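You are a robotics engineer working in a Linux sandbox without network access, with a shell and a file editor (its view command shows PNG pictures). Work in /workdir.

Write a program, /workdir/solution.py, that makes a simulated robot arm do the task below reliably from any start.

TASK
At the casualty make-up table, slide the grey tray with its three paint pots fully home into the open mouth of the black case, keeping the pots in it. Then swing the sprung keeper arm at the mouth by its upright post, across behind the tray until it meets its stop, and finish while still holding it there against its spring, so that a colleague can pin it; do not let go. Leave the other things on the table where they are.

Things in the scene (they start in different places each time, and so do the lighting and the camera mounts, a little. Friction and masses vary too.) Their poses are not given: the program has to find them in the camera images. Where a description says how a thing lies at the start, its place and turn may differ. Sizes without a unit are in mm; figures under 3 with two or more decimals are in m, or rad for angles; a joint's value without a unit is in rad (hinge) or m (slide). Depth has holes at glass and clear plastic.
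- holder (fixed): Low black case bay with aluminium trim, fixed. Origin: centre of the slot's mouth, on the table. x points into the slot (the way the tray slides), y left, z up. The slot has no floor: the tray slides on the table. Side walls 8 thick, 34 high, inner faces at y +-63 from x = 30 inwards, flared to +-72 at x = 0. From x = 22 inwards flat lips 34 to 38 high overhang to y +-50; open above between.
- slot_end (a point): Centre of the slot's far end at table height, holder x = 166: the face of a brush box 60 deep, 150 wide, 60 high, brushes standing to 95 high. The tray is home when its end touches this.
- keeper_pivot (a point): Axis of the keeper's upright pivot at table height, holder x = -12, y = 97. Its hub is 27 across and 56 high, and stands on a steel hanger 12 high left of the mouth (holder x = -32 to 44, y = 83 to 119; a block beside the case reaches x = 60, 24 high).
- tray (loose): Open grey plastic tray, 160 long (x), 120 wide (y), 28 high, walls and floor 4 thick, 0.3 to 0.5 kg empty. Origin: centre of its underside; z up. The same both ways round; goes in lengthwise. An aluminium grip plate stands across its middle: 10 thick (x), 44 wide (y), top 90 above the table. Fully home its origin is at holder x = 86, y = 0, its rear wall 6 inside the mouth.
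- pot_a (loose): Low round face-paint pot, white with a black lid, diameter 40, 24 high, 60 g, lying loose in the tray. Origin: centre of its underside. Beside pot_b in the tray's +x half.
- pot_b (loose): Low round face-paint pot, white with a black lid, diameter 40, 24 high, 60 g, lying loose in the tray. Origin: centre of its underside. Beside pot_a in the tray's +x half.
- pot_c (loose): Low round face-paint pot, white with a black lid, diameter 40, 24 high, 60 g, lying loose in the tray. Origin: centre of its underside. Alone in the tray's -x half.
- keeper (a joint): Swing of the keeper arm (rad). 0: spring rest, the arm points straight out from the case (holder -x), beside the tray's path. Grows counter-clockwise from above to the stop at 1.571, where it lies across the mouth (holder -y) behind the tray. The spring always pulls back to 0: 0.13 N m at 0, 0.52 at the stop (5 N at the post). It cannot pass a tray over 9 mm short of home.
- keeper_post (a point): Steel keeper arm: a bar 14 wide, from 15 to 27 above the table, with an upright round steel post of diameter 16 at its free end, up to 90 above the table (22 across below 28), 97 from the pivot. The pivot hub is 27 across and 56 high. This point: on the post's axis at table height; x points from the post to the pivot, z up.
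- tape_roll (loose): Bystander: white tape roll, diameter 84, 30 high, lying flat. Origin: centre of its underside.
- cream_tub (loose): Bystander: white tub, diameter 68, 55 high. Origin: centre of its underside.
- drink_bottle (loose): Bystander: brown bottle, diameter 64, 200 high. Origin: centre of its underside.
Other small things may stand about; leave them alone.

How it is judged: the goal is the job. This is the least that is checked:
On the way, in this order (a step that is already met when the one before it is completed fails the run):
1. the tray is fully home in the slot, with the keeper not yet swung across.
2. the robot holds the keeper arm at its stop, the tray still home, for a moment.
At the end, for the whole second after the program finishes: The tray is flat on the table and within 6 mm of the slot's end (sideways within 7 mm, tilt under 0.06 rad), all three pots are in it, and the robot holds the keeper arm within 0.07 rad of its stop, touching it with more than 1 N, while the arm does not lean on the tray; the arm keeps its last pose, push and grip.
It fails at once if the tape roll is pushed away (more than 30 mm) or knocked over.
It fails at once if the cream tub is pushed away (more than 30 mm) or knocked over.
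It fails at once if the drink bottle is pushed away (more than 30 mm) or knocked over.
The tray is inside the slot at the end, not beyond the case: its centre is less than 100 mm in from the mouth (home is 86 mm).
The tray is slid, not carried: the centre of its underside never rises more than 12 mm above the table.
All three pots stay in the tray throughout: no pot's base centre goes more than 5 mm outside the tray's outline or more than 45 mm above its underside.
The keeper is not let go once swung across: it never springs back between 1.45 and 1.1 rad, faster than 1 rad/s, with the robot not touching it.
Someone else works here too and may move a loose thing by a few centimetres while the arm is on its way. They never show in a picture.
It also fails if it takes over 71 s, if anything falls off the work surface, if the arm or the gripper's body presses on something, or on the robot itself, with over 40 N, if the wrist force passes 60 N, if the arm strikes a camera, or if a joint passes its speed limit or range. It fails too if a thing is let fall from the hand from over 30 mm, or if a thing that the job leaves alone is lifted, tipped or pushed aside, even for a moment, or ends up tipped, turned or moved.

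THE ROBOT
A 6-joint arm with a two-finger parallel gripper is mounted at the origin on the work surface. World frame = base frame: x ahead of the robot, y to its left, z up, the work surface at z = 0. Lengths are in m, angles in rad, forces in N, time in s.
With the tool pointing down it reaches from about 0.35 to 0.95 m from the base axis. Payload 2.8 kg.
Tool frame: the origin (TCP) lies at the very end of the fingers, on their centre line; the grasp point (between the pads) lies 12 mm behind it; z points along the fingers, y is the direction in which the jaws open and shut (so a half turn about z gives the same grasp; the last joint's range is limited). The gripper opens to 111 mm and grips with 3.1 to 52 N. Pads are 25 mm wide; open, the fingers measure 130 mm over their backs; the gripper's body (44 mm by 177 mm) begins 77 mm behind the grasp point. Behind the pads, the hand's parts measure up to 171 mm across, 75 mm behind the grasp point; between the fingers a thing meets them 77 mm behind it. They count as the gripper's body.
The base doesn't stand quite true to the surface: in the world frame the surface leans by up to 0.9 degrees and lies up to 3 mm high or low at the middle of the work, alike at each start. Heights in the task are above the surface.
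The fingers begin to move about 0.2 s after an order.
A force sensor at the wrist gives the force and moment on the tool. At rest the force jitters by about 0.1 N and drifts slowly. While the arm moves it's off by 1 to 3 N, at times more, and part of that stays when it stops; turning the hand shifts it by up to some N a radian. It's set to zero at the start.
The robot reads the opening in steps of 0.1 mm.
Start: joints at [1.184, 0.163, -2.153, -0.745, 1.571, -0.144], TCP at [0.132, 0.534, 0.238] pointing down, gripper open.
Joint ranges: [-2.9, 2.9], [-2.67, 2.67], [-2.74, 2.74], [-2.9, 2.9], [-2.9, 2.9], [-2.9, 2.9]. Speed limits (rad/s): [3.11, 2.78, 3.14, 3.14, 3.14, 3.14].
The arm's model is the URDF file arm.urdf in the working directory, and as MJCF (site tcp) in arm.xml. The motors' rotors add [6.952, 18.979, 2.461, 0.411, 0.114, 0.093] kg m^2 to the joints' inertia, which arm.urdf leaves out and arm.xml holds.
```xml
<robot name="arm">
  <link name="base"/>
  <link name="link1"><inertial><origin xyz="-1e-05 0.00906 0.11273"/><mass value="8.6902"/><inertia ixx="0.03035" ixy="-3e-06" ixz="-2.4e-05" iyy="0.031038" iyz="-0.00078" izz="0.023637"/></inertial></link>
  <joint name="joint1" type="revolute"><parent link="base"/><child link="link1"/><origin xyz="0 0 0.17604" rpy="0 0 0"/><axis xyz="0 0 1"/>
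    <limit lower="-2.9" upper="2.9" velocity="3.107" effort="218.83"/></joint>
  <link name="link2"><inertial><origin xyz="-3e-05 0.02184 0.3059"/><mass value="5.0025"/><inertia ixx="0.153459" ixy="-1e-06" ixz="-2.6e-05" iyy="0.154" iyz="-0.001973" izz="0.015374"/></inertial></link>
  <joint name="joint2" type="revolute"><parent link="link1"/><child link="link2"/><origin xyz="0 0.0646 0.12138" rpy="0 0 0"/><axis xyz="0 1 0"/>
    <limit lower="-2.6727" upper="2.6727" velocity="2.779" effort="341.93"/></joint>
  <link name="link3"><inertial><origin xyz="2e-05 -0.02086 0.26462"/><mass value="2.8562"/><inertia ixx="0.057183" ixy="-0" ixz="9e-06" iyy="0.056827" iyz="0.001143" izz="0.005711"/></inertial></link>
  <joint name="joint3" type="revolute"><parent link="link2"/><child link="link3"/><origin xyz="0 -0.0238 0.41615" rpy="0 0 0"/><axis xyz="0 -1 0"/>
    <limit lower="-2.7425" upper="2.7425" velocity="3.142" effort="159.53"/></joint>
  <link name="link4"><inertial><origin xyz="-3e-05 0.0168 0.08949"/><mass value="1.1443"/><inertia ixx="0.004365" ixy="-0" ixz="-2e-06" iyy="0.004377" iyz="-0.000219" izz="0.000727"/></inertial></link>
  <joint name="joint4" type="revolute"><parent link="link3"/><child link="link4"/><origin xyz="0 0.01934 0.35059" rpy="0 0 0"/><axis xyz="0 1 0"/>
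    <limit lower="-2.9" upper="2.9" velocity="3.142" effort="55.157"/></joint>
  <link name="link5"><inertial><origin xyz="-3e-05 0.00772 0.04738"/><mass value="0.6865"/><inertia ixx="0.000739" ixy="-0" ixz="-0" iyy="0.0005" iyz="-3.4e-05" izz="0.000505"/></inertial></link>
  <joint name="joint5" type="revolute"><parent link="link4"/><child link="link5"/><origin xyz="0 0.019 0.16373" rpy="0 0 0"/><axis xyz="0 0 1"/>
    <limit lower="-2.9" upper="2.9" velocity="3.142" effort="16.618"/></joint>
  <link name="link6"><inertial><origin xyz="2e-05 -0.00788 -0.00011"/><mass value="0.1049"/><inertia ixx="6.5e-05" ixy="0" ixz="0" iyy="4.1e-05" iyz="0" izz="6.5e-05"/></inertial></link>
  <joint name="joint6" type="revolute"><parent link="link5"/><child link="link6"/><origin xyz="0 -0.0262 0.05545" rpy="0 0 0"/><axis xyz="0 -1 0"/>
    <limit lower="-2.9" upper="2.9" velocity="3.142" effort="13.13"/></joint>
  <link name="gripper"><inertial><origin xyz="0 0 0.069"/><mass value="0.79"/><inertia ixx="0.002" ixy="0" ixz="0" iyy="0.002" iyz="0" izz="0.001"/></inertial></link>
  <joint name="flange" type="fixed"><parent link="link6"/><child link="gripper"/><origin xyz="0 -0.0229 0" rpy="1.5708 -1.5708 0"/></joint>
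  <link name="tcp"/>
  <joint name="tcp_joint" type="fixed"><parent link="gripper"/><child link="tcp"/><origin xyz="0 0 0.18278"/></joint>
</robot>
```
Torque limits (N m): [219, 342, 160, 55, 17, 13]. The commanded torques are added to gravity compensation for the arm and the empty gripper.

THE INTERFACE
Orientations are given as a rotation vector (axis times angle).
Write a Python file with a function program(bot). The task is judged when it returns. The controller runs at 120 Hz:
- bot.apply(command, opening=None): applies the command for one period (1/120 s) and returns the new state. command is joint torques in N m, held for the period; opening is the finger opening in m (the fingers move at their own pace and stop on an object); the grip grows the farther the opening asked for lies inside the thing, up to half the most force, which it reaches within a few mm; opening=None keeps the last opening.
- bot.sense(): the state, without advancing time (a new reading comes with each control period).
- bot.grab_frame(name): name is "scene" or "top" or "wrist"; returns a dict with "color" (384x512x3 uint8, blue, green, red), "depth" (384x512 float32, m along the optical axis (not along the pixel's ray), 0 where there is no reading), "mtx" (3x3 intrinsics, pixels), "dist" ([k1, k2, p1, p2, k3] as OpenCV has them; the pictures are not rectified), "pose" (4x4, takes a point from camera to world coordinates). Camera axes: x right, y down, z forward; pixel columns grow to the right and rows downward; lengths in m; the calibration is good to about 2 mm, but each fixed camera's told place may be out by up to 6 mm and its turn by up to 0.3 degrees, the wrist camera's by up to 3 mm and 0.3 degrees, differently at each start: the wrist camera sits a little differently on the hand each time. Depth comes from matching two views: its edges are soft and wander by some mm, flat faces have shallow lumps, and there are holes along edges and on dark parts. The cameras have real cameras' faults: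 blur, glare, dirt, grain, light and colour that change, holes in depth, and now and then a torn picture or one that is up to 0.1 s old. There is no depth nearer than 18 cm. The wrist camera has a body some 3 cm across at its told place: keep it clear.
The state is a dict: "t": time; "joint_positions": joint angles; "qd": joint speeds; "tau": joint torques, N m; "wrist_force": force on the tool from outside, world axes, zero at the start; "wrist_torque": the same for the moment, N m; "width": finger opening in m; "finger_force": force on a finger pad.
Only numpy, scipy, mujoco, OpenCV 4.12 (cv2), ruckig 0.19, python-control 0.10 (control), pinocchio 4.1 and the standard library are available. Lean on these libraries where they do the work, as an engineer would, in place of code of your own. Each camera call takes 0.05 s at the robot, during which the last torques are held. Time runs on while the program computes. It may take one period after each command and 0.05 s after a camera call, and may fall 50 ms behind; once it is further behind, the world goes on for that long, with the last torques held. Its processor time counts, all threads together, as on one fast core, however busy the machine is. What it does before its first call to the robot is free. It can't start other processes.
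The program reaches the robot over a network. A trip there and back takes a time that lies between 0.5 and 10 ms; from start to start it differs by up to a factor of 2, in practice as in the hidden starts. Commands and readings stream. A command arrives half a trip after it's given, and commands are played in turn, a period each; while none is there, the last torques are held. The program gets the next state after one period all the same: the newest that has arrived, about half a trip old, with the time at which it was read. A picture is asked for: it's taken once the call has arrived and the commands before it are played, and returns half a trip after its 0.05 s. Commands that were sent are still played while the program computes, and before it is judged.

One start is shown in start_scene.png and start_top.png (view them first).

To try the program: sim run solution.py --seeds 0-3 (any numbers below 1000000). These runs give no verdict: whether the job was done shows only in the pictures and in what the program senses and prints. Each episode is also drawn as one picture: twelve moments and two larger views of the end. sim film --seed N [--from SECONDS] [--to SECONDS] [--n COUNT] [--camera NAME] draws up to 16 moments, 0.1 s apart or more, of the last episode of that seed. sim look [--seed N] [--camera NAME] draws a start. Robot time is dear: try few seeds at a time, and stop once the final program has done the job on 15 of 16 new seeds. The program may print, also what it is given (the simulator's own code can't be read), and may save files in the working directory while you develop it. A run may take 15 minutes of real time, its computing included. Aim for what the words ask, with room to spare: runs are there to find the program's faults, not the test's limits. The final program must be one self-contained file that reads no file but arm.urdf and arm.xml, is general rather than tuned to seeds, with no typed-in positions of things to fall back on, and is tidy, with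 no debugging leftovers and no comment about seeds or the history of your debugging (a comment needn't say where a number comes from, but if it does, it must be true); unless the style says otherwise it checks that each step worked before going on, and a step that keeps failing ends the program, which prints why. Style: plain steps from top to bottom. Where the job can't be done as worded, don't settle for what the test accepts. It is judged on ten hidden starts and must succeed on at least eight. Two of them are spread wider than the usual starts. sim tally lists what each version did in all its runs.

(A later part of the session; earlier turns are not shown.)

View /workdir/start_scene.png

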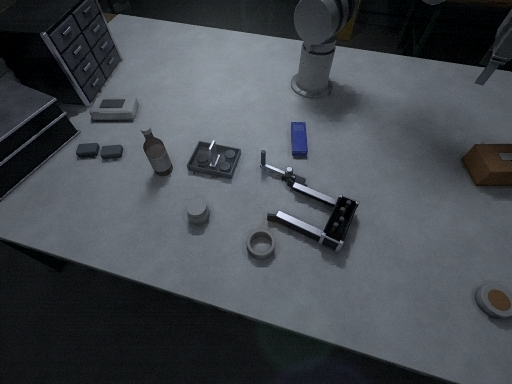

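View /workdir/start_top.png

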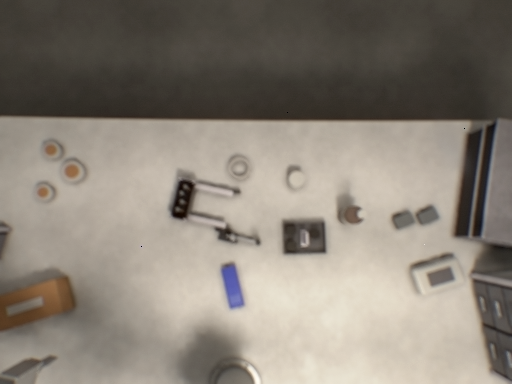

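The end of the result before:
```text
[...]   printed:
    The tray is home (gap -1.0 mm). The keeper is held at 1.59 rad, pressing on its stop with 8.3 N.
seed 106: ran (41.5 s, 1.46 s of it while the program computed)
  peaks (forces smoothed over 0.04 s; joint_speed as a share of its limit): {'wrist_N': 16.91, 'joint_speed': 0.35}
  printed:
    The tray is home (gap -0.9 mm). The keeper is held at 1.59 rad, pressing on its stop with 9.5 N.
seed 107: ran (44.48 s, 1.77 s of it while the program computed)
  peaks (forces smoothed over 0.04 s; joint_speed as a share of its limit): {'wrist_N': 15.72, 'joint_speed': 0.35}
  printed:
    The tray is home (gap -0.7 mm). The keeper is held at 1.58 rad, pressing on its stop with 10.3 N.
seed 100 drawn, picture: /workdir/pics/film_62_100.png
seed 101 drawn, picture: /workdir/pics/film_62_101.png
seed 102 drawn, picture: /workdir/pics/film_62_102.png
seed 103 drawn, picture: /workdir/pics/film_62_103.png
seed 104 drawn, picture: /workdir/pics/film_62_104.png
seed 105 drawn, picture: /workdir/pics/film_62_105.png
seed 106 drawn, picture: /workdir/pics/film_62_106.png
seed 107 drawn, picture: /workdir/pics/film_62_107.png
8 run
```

```bash
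cd /workdir; sim run solution.py --seeds 108-115 | grep -v drawn; python - <<'E'
import cv2,glob,numpy as np
T=[]
for s in range(100,116):
    im=cv2.imread(sorted(glob.glob(f'pics/film_*_{s}.png'))[-1])
    t=np.hstack([cv2.resize(im[40:190,20:280],(364,210)),cv2.resize(im[450+40:450+190,920:1180],(364,210)),im[800:1010,0:330]]); cv2.putText(t,str(s),(5,205),0,.7,(0,255,255),2); T.append(t)
cv2.imwrite('m.png',np.vstack([np.hstack(T[i:i+2]) for i in range(0,16,2)]))
E
```

View /workdir/m.png

```text
seed 108: ran (47.02 s, 2.42 s of it while the program computed)
  peaks (forces smoothed over 0.04 s; joint_speed as a share of its limit): {'wrist_N': 17.35, 'joint_speed': 0.37}
  printed:
    The tray is home (gap -0.7 mm). The keeper is held at 1.59 rad, pressing on its stop with 9.7 N.
seed 109: ran (50.24 s, 2.53 s of it while the program computed)
  peaks (forces smoothed over 0.04 s; joint_speed as a share of its limit): {'wrist_N': 19.88, 'joint_speed': 0.38}
  printed:
    The tray is home (gap -0.5 mm). The keeper is held at 1.59 rad, pressing on its stop with 9.8 N.
seed 110: ran (43.82 s, 1.57 s of it while the program computed)
  peaks (forces smoothed over 0.04 s; joint_speed as a share of its limit): {'wrist_N': 15.95, 'joint_speed': 0.37}
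  printed:
    The tray is home (gap -1.0 mm). The keeper is held at 1.59 rad, pressing on its stop with 10.3 N.
seed 111: ran (47.05 s, 2.02 s of it while the program computed)
  peaks (forces smoothed over 0.04 s; joint_speed as a share of its limit): {'wrist_N': 15.16, 'joint_speed': 0.36}
  printed:
    The tray is home (gap -0.9 mm). The keeper is held at 1.59 rad, pressing on its stop with 10.2 N.
seed 112: ran (44.78 s, 1.96 s of it while the program computed)
  peaks (forces smoothed over 0.04 s; joint_speed as a share of its limit): {'wrist_N': 18.31, 'joint_speed': 0.37}
  printed:
    The tray is home (gap -0.2 mm). The keeper is held at 1.58 rad, pressing on its stop with 8.5 N.
seed 113: ran (41.37 s, 1.38 s of it while the program computed)
  peaks (forces smoothed over 0.04 s; joint_speed as a share of its limit): {'wrist_N': 15.56, 'joint_speed': 0.36}
  printed:
    The tray is home (gap -0.7 mm). The keeper is held at 1.59 rad, pressing on its stop with 8.1 N.
seed 114: ran (47.98 s, 2.38 s of it while the program computed)
  peaks (forces smoothed over 0.04 s; joint_speed as a share of its limit): {'wrist_N': 17.03, 'joint_speed': 0.35}
  printed:
    The tray is home (gap -0.5 mm). The keeper is held at 1.59 rad, pressing on its stop with 10.0 N.
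seed 115: ran (49.19 s, 2.67 s of it while the program computed)
  peaks (forces smoothed over 0.04 s; joint_speed as a share of its limit): {'wrist_N': 17.18, 'joint_speed': 0.36}
  printed:
    The tray is home (gap -0.7 mm). The keeper is held at 1.59 rad, pressing on its stop with 7.9 N.
8 run
```

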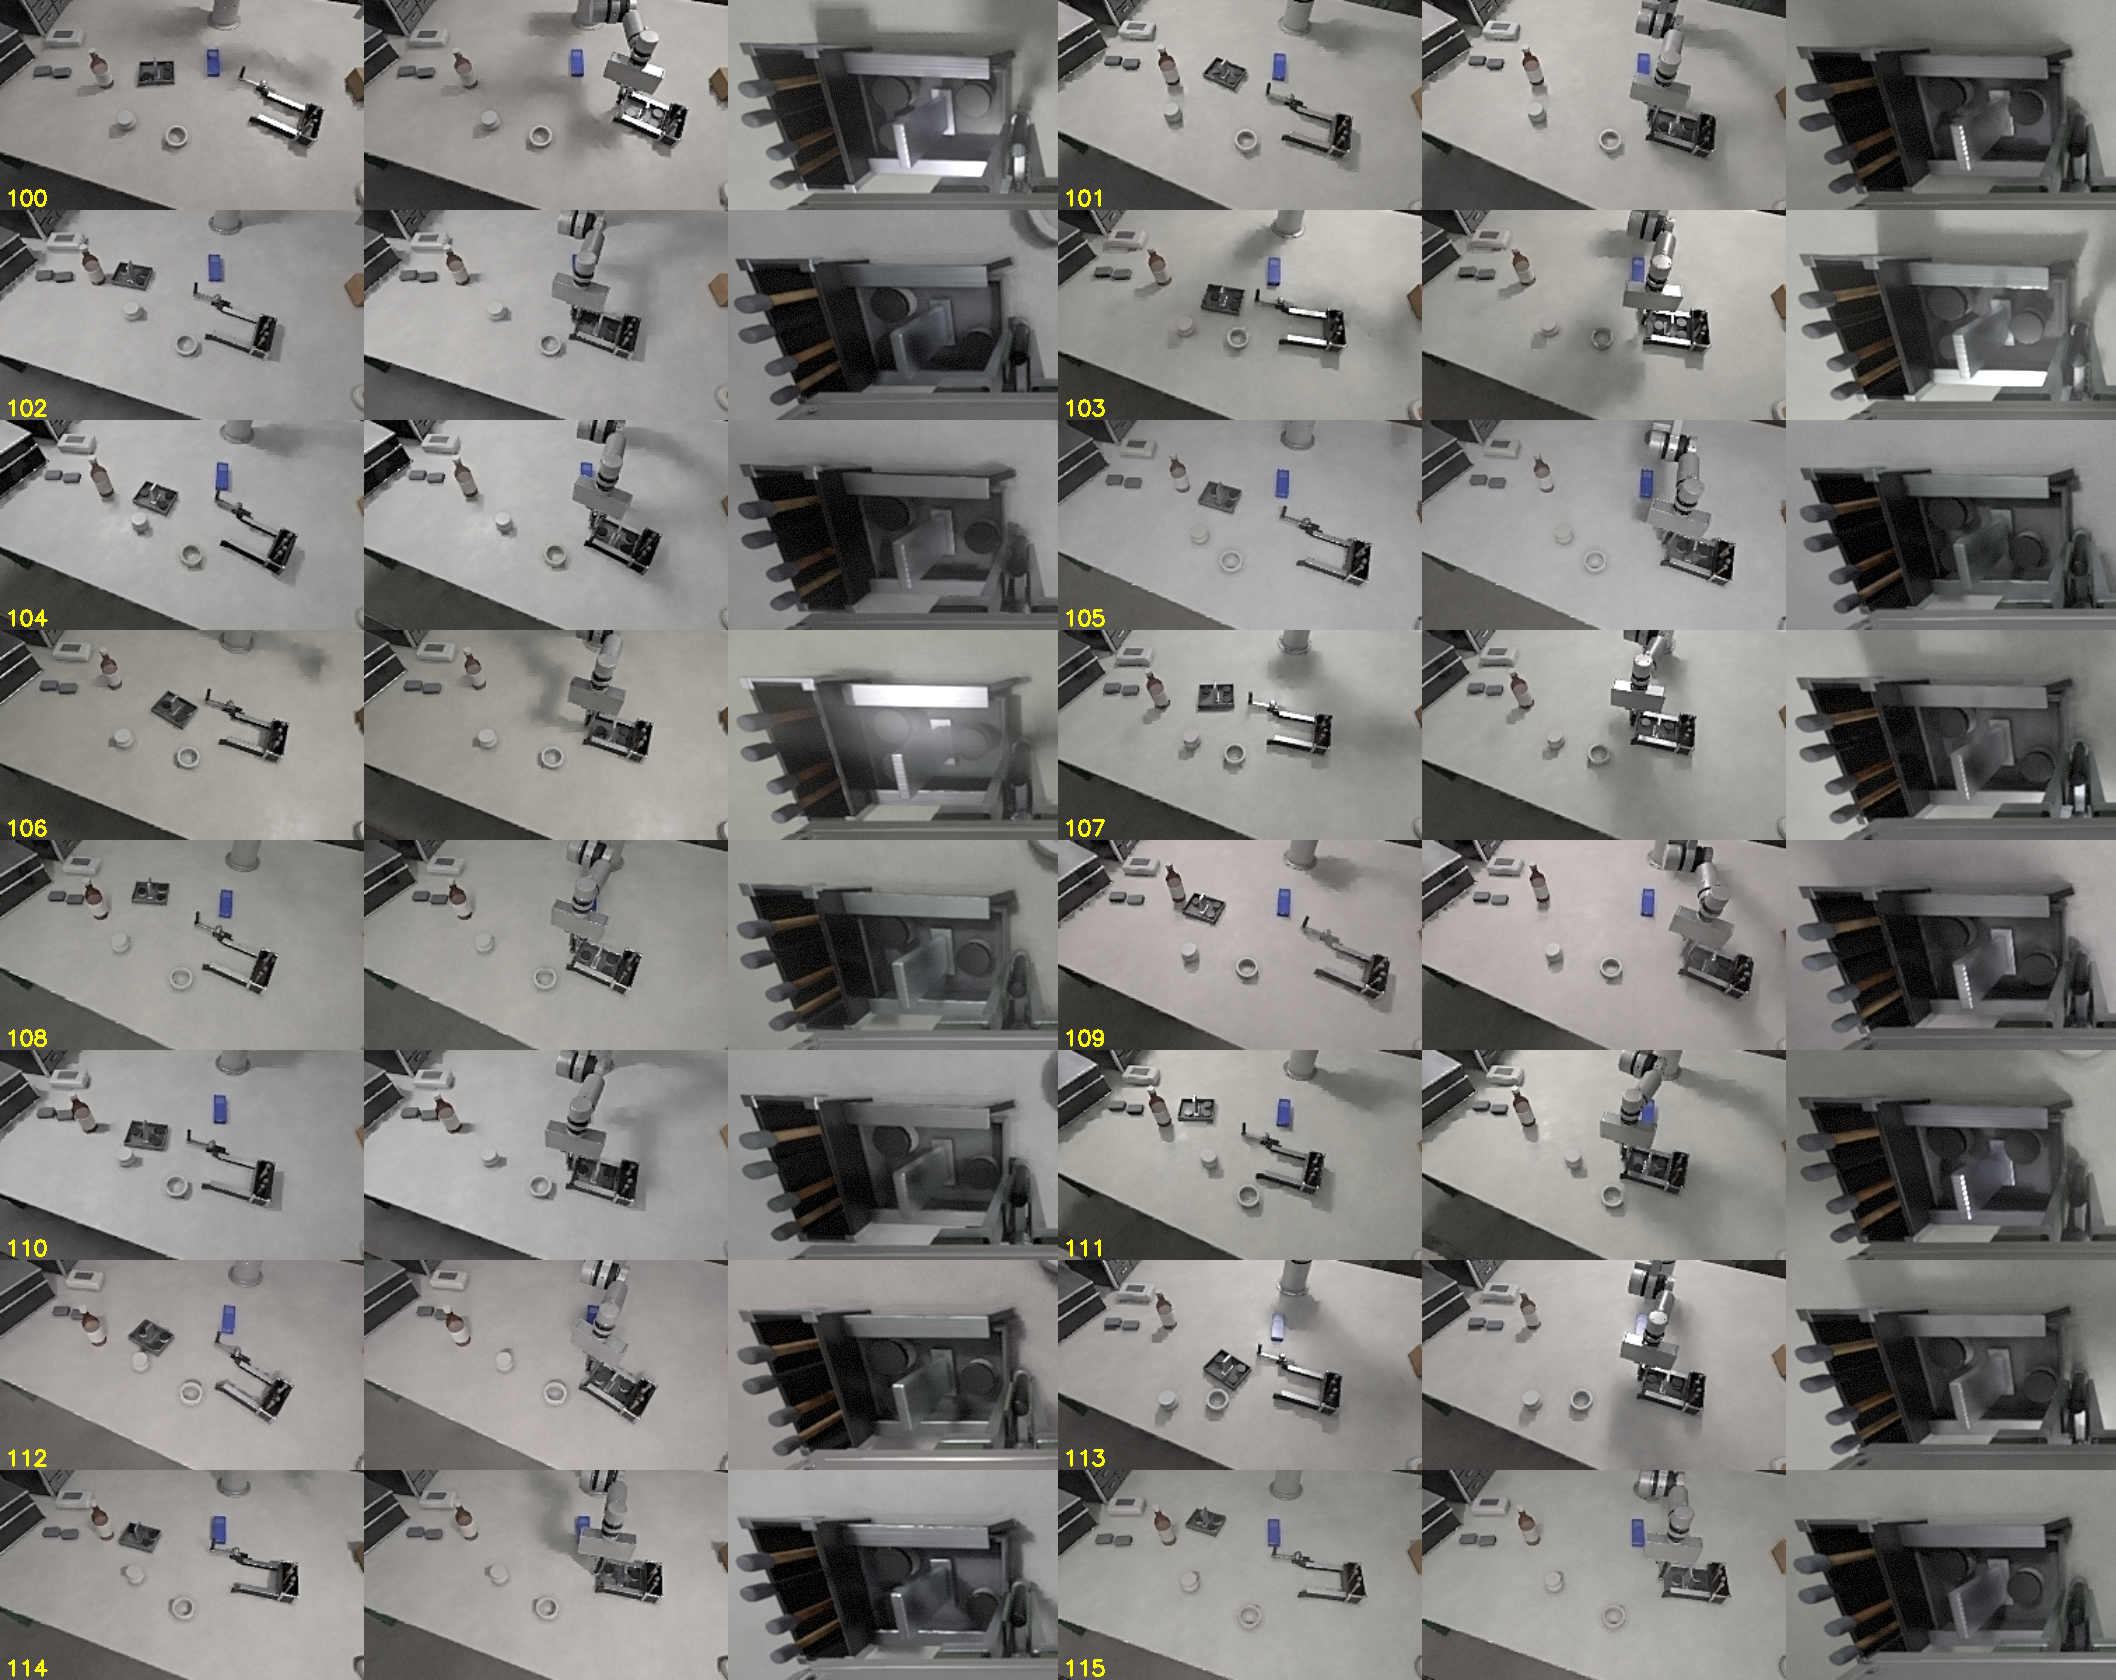

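```bash
cd /workdir; sim film --seed 109 --from 8 --to 18 --n 8 --camera scene | tee f.txt; cp $(grep -o '/workdir/pics/[^ ]*png' f.txt) m.png; sim tally; grep -nE "DBG|seed|print" solution.py; mkdir -p dev; mv data dev/; for f in *.py *.txt; do [ $f != solution.py ] && mv $f dev/; done; ls
```

View /workdir/m.png

```text
picture: /workdir/pics/part_0_109.png
version 1, probe.py: 2 runs, on seeds 1-2; peak wrist force 1 N, highest fall 0 mm, largest shift of a thing to be left alone 0 mm
version 2, dev.py: 1 runs, on seeds 1; peak wrist force 4 N, highest fall 0 mm, largest shift of a thing to be left alone 0 mm
version 3, dev.py: 1 runs, on seeds 1; peak wrist force 3 N, highest fall 0 mm, largest shift of a thing to be left alone 0 mm
version 4, snap.py: 40 runs, on seeds 0-39; peak wrist force 0 N, highest fall 0 mm, largest shift of a thing to be left alone 0 mm
version 5, dev.py: 2 runs, on seeds 2-3; peak wrist force 17 N, highest fall 0 mm, largest shift of a thing to be left alone 0 mm
version 6, dev.py: 1 runs, on seeds 2; peak wrist force 18 N, highest fall 0 mm, largest shift of a thing to be left alone 0 mm
version 7, dev.py: 4 runs, on seeds 14,22,25,36; peak wrist force 18 N, highest fall 0 mm, largest shift of a thing to be left alone 0 mm
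version 8, dev2.py: 1 runs, on seeds 0; peak wrist force 12 N, highest fall 0 mm, largest shift of a thing to be left alone 0 mm
version 9, dev.py: 1 runs, on seeds 8; peak wrist force 6 N, highest fall 0 mm, largest shift of a thing to be left alone 0 mm
version 10, dev2.py: 1 runs, on seeds 0; peak wrist force 17 N, highest fall 0 mm, largest shift of a thing to be left alone 0 mm
version 11, solution.py as it stands: 16 runs, on seeds 100-115; peak wrist force 20 N, highest fall 0 mm, largest shift of a thing to be left alone 0 mm
785:        print(f"The tray is home (gap {1000 * short:.1f} mm). The keeper is held at {angle:.2f} rad, "
789:        print(f"Stopped: {failure}.")
arm.urdf
arm.xml
dev
m.png
n.png
n2.png
pics
solution.py
start_scene.png
start_top.png
```

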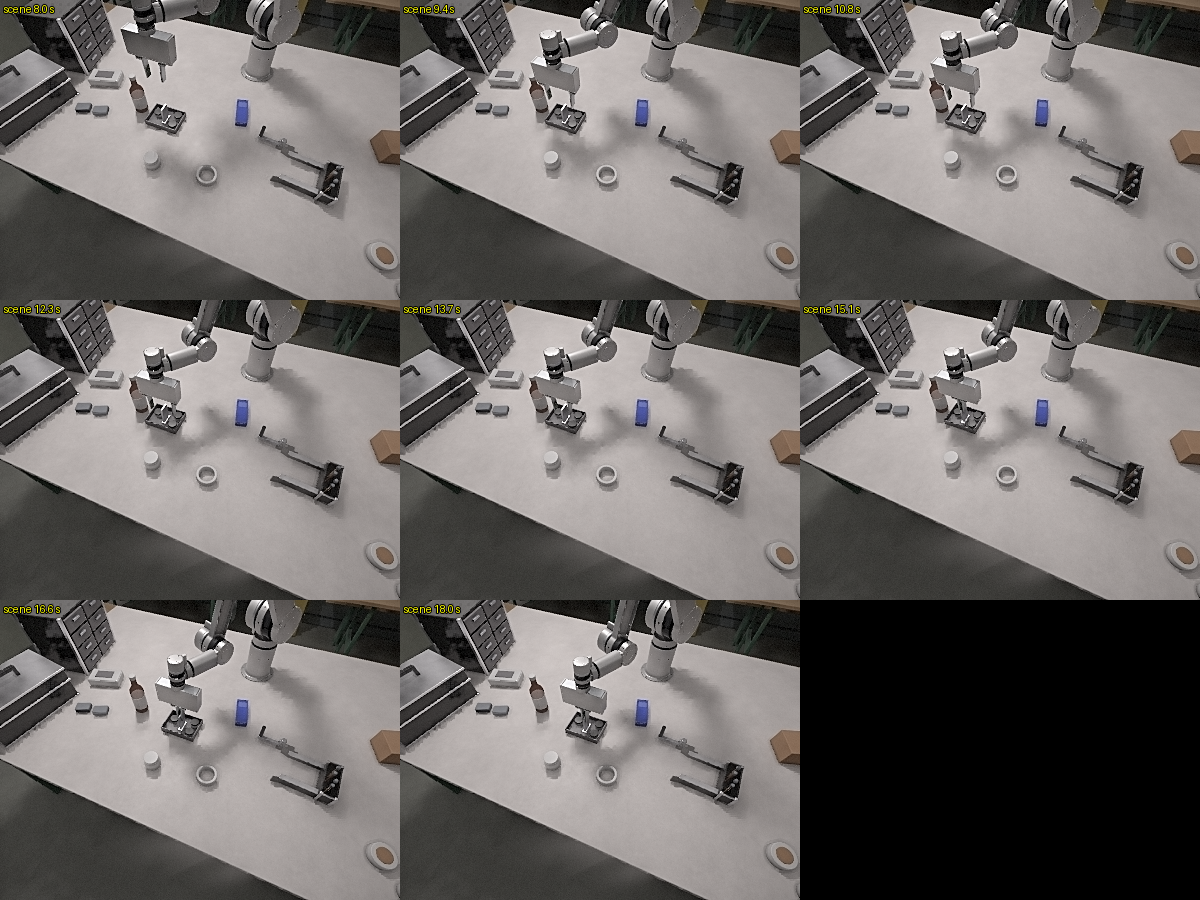

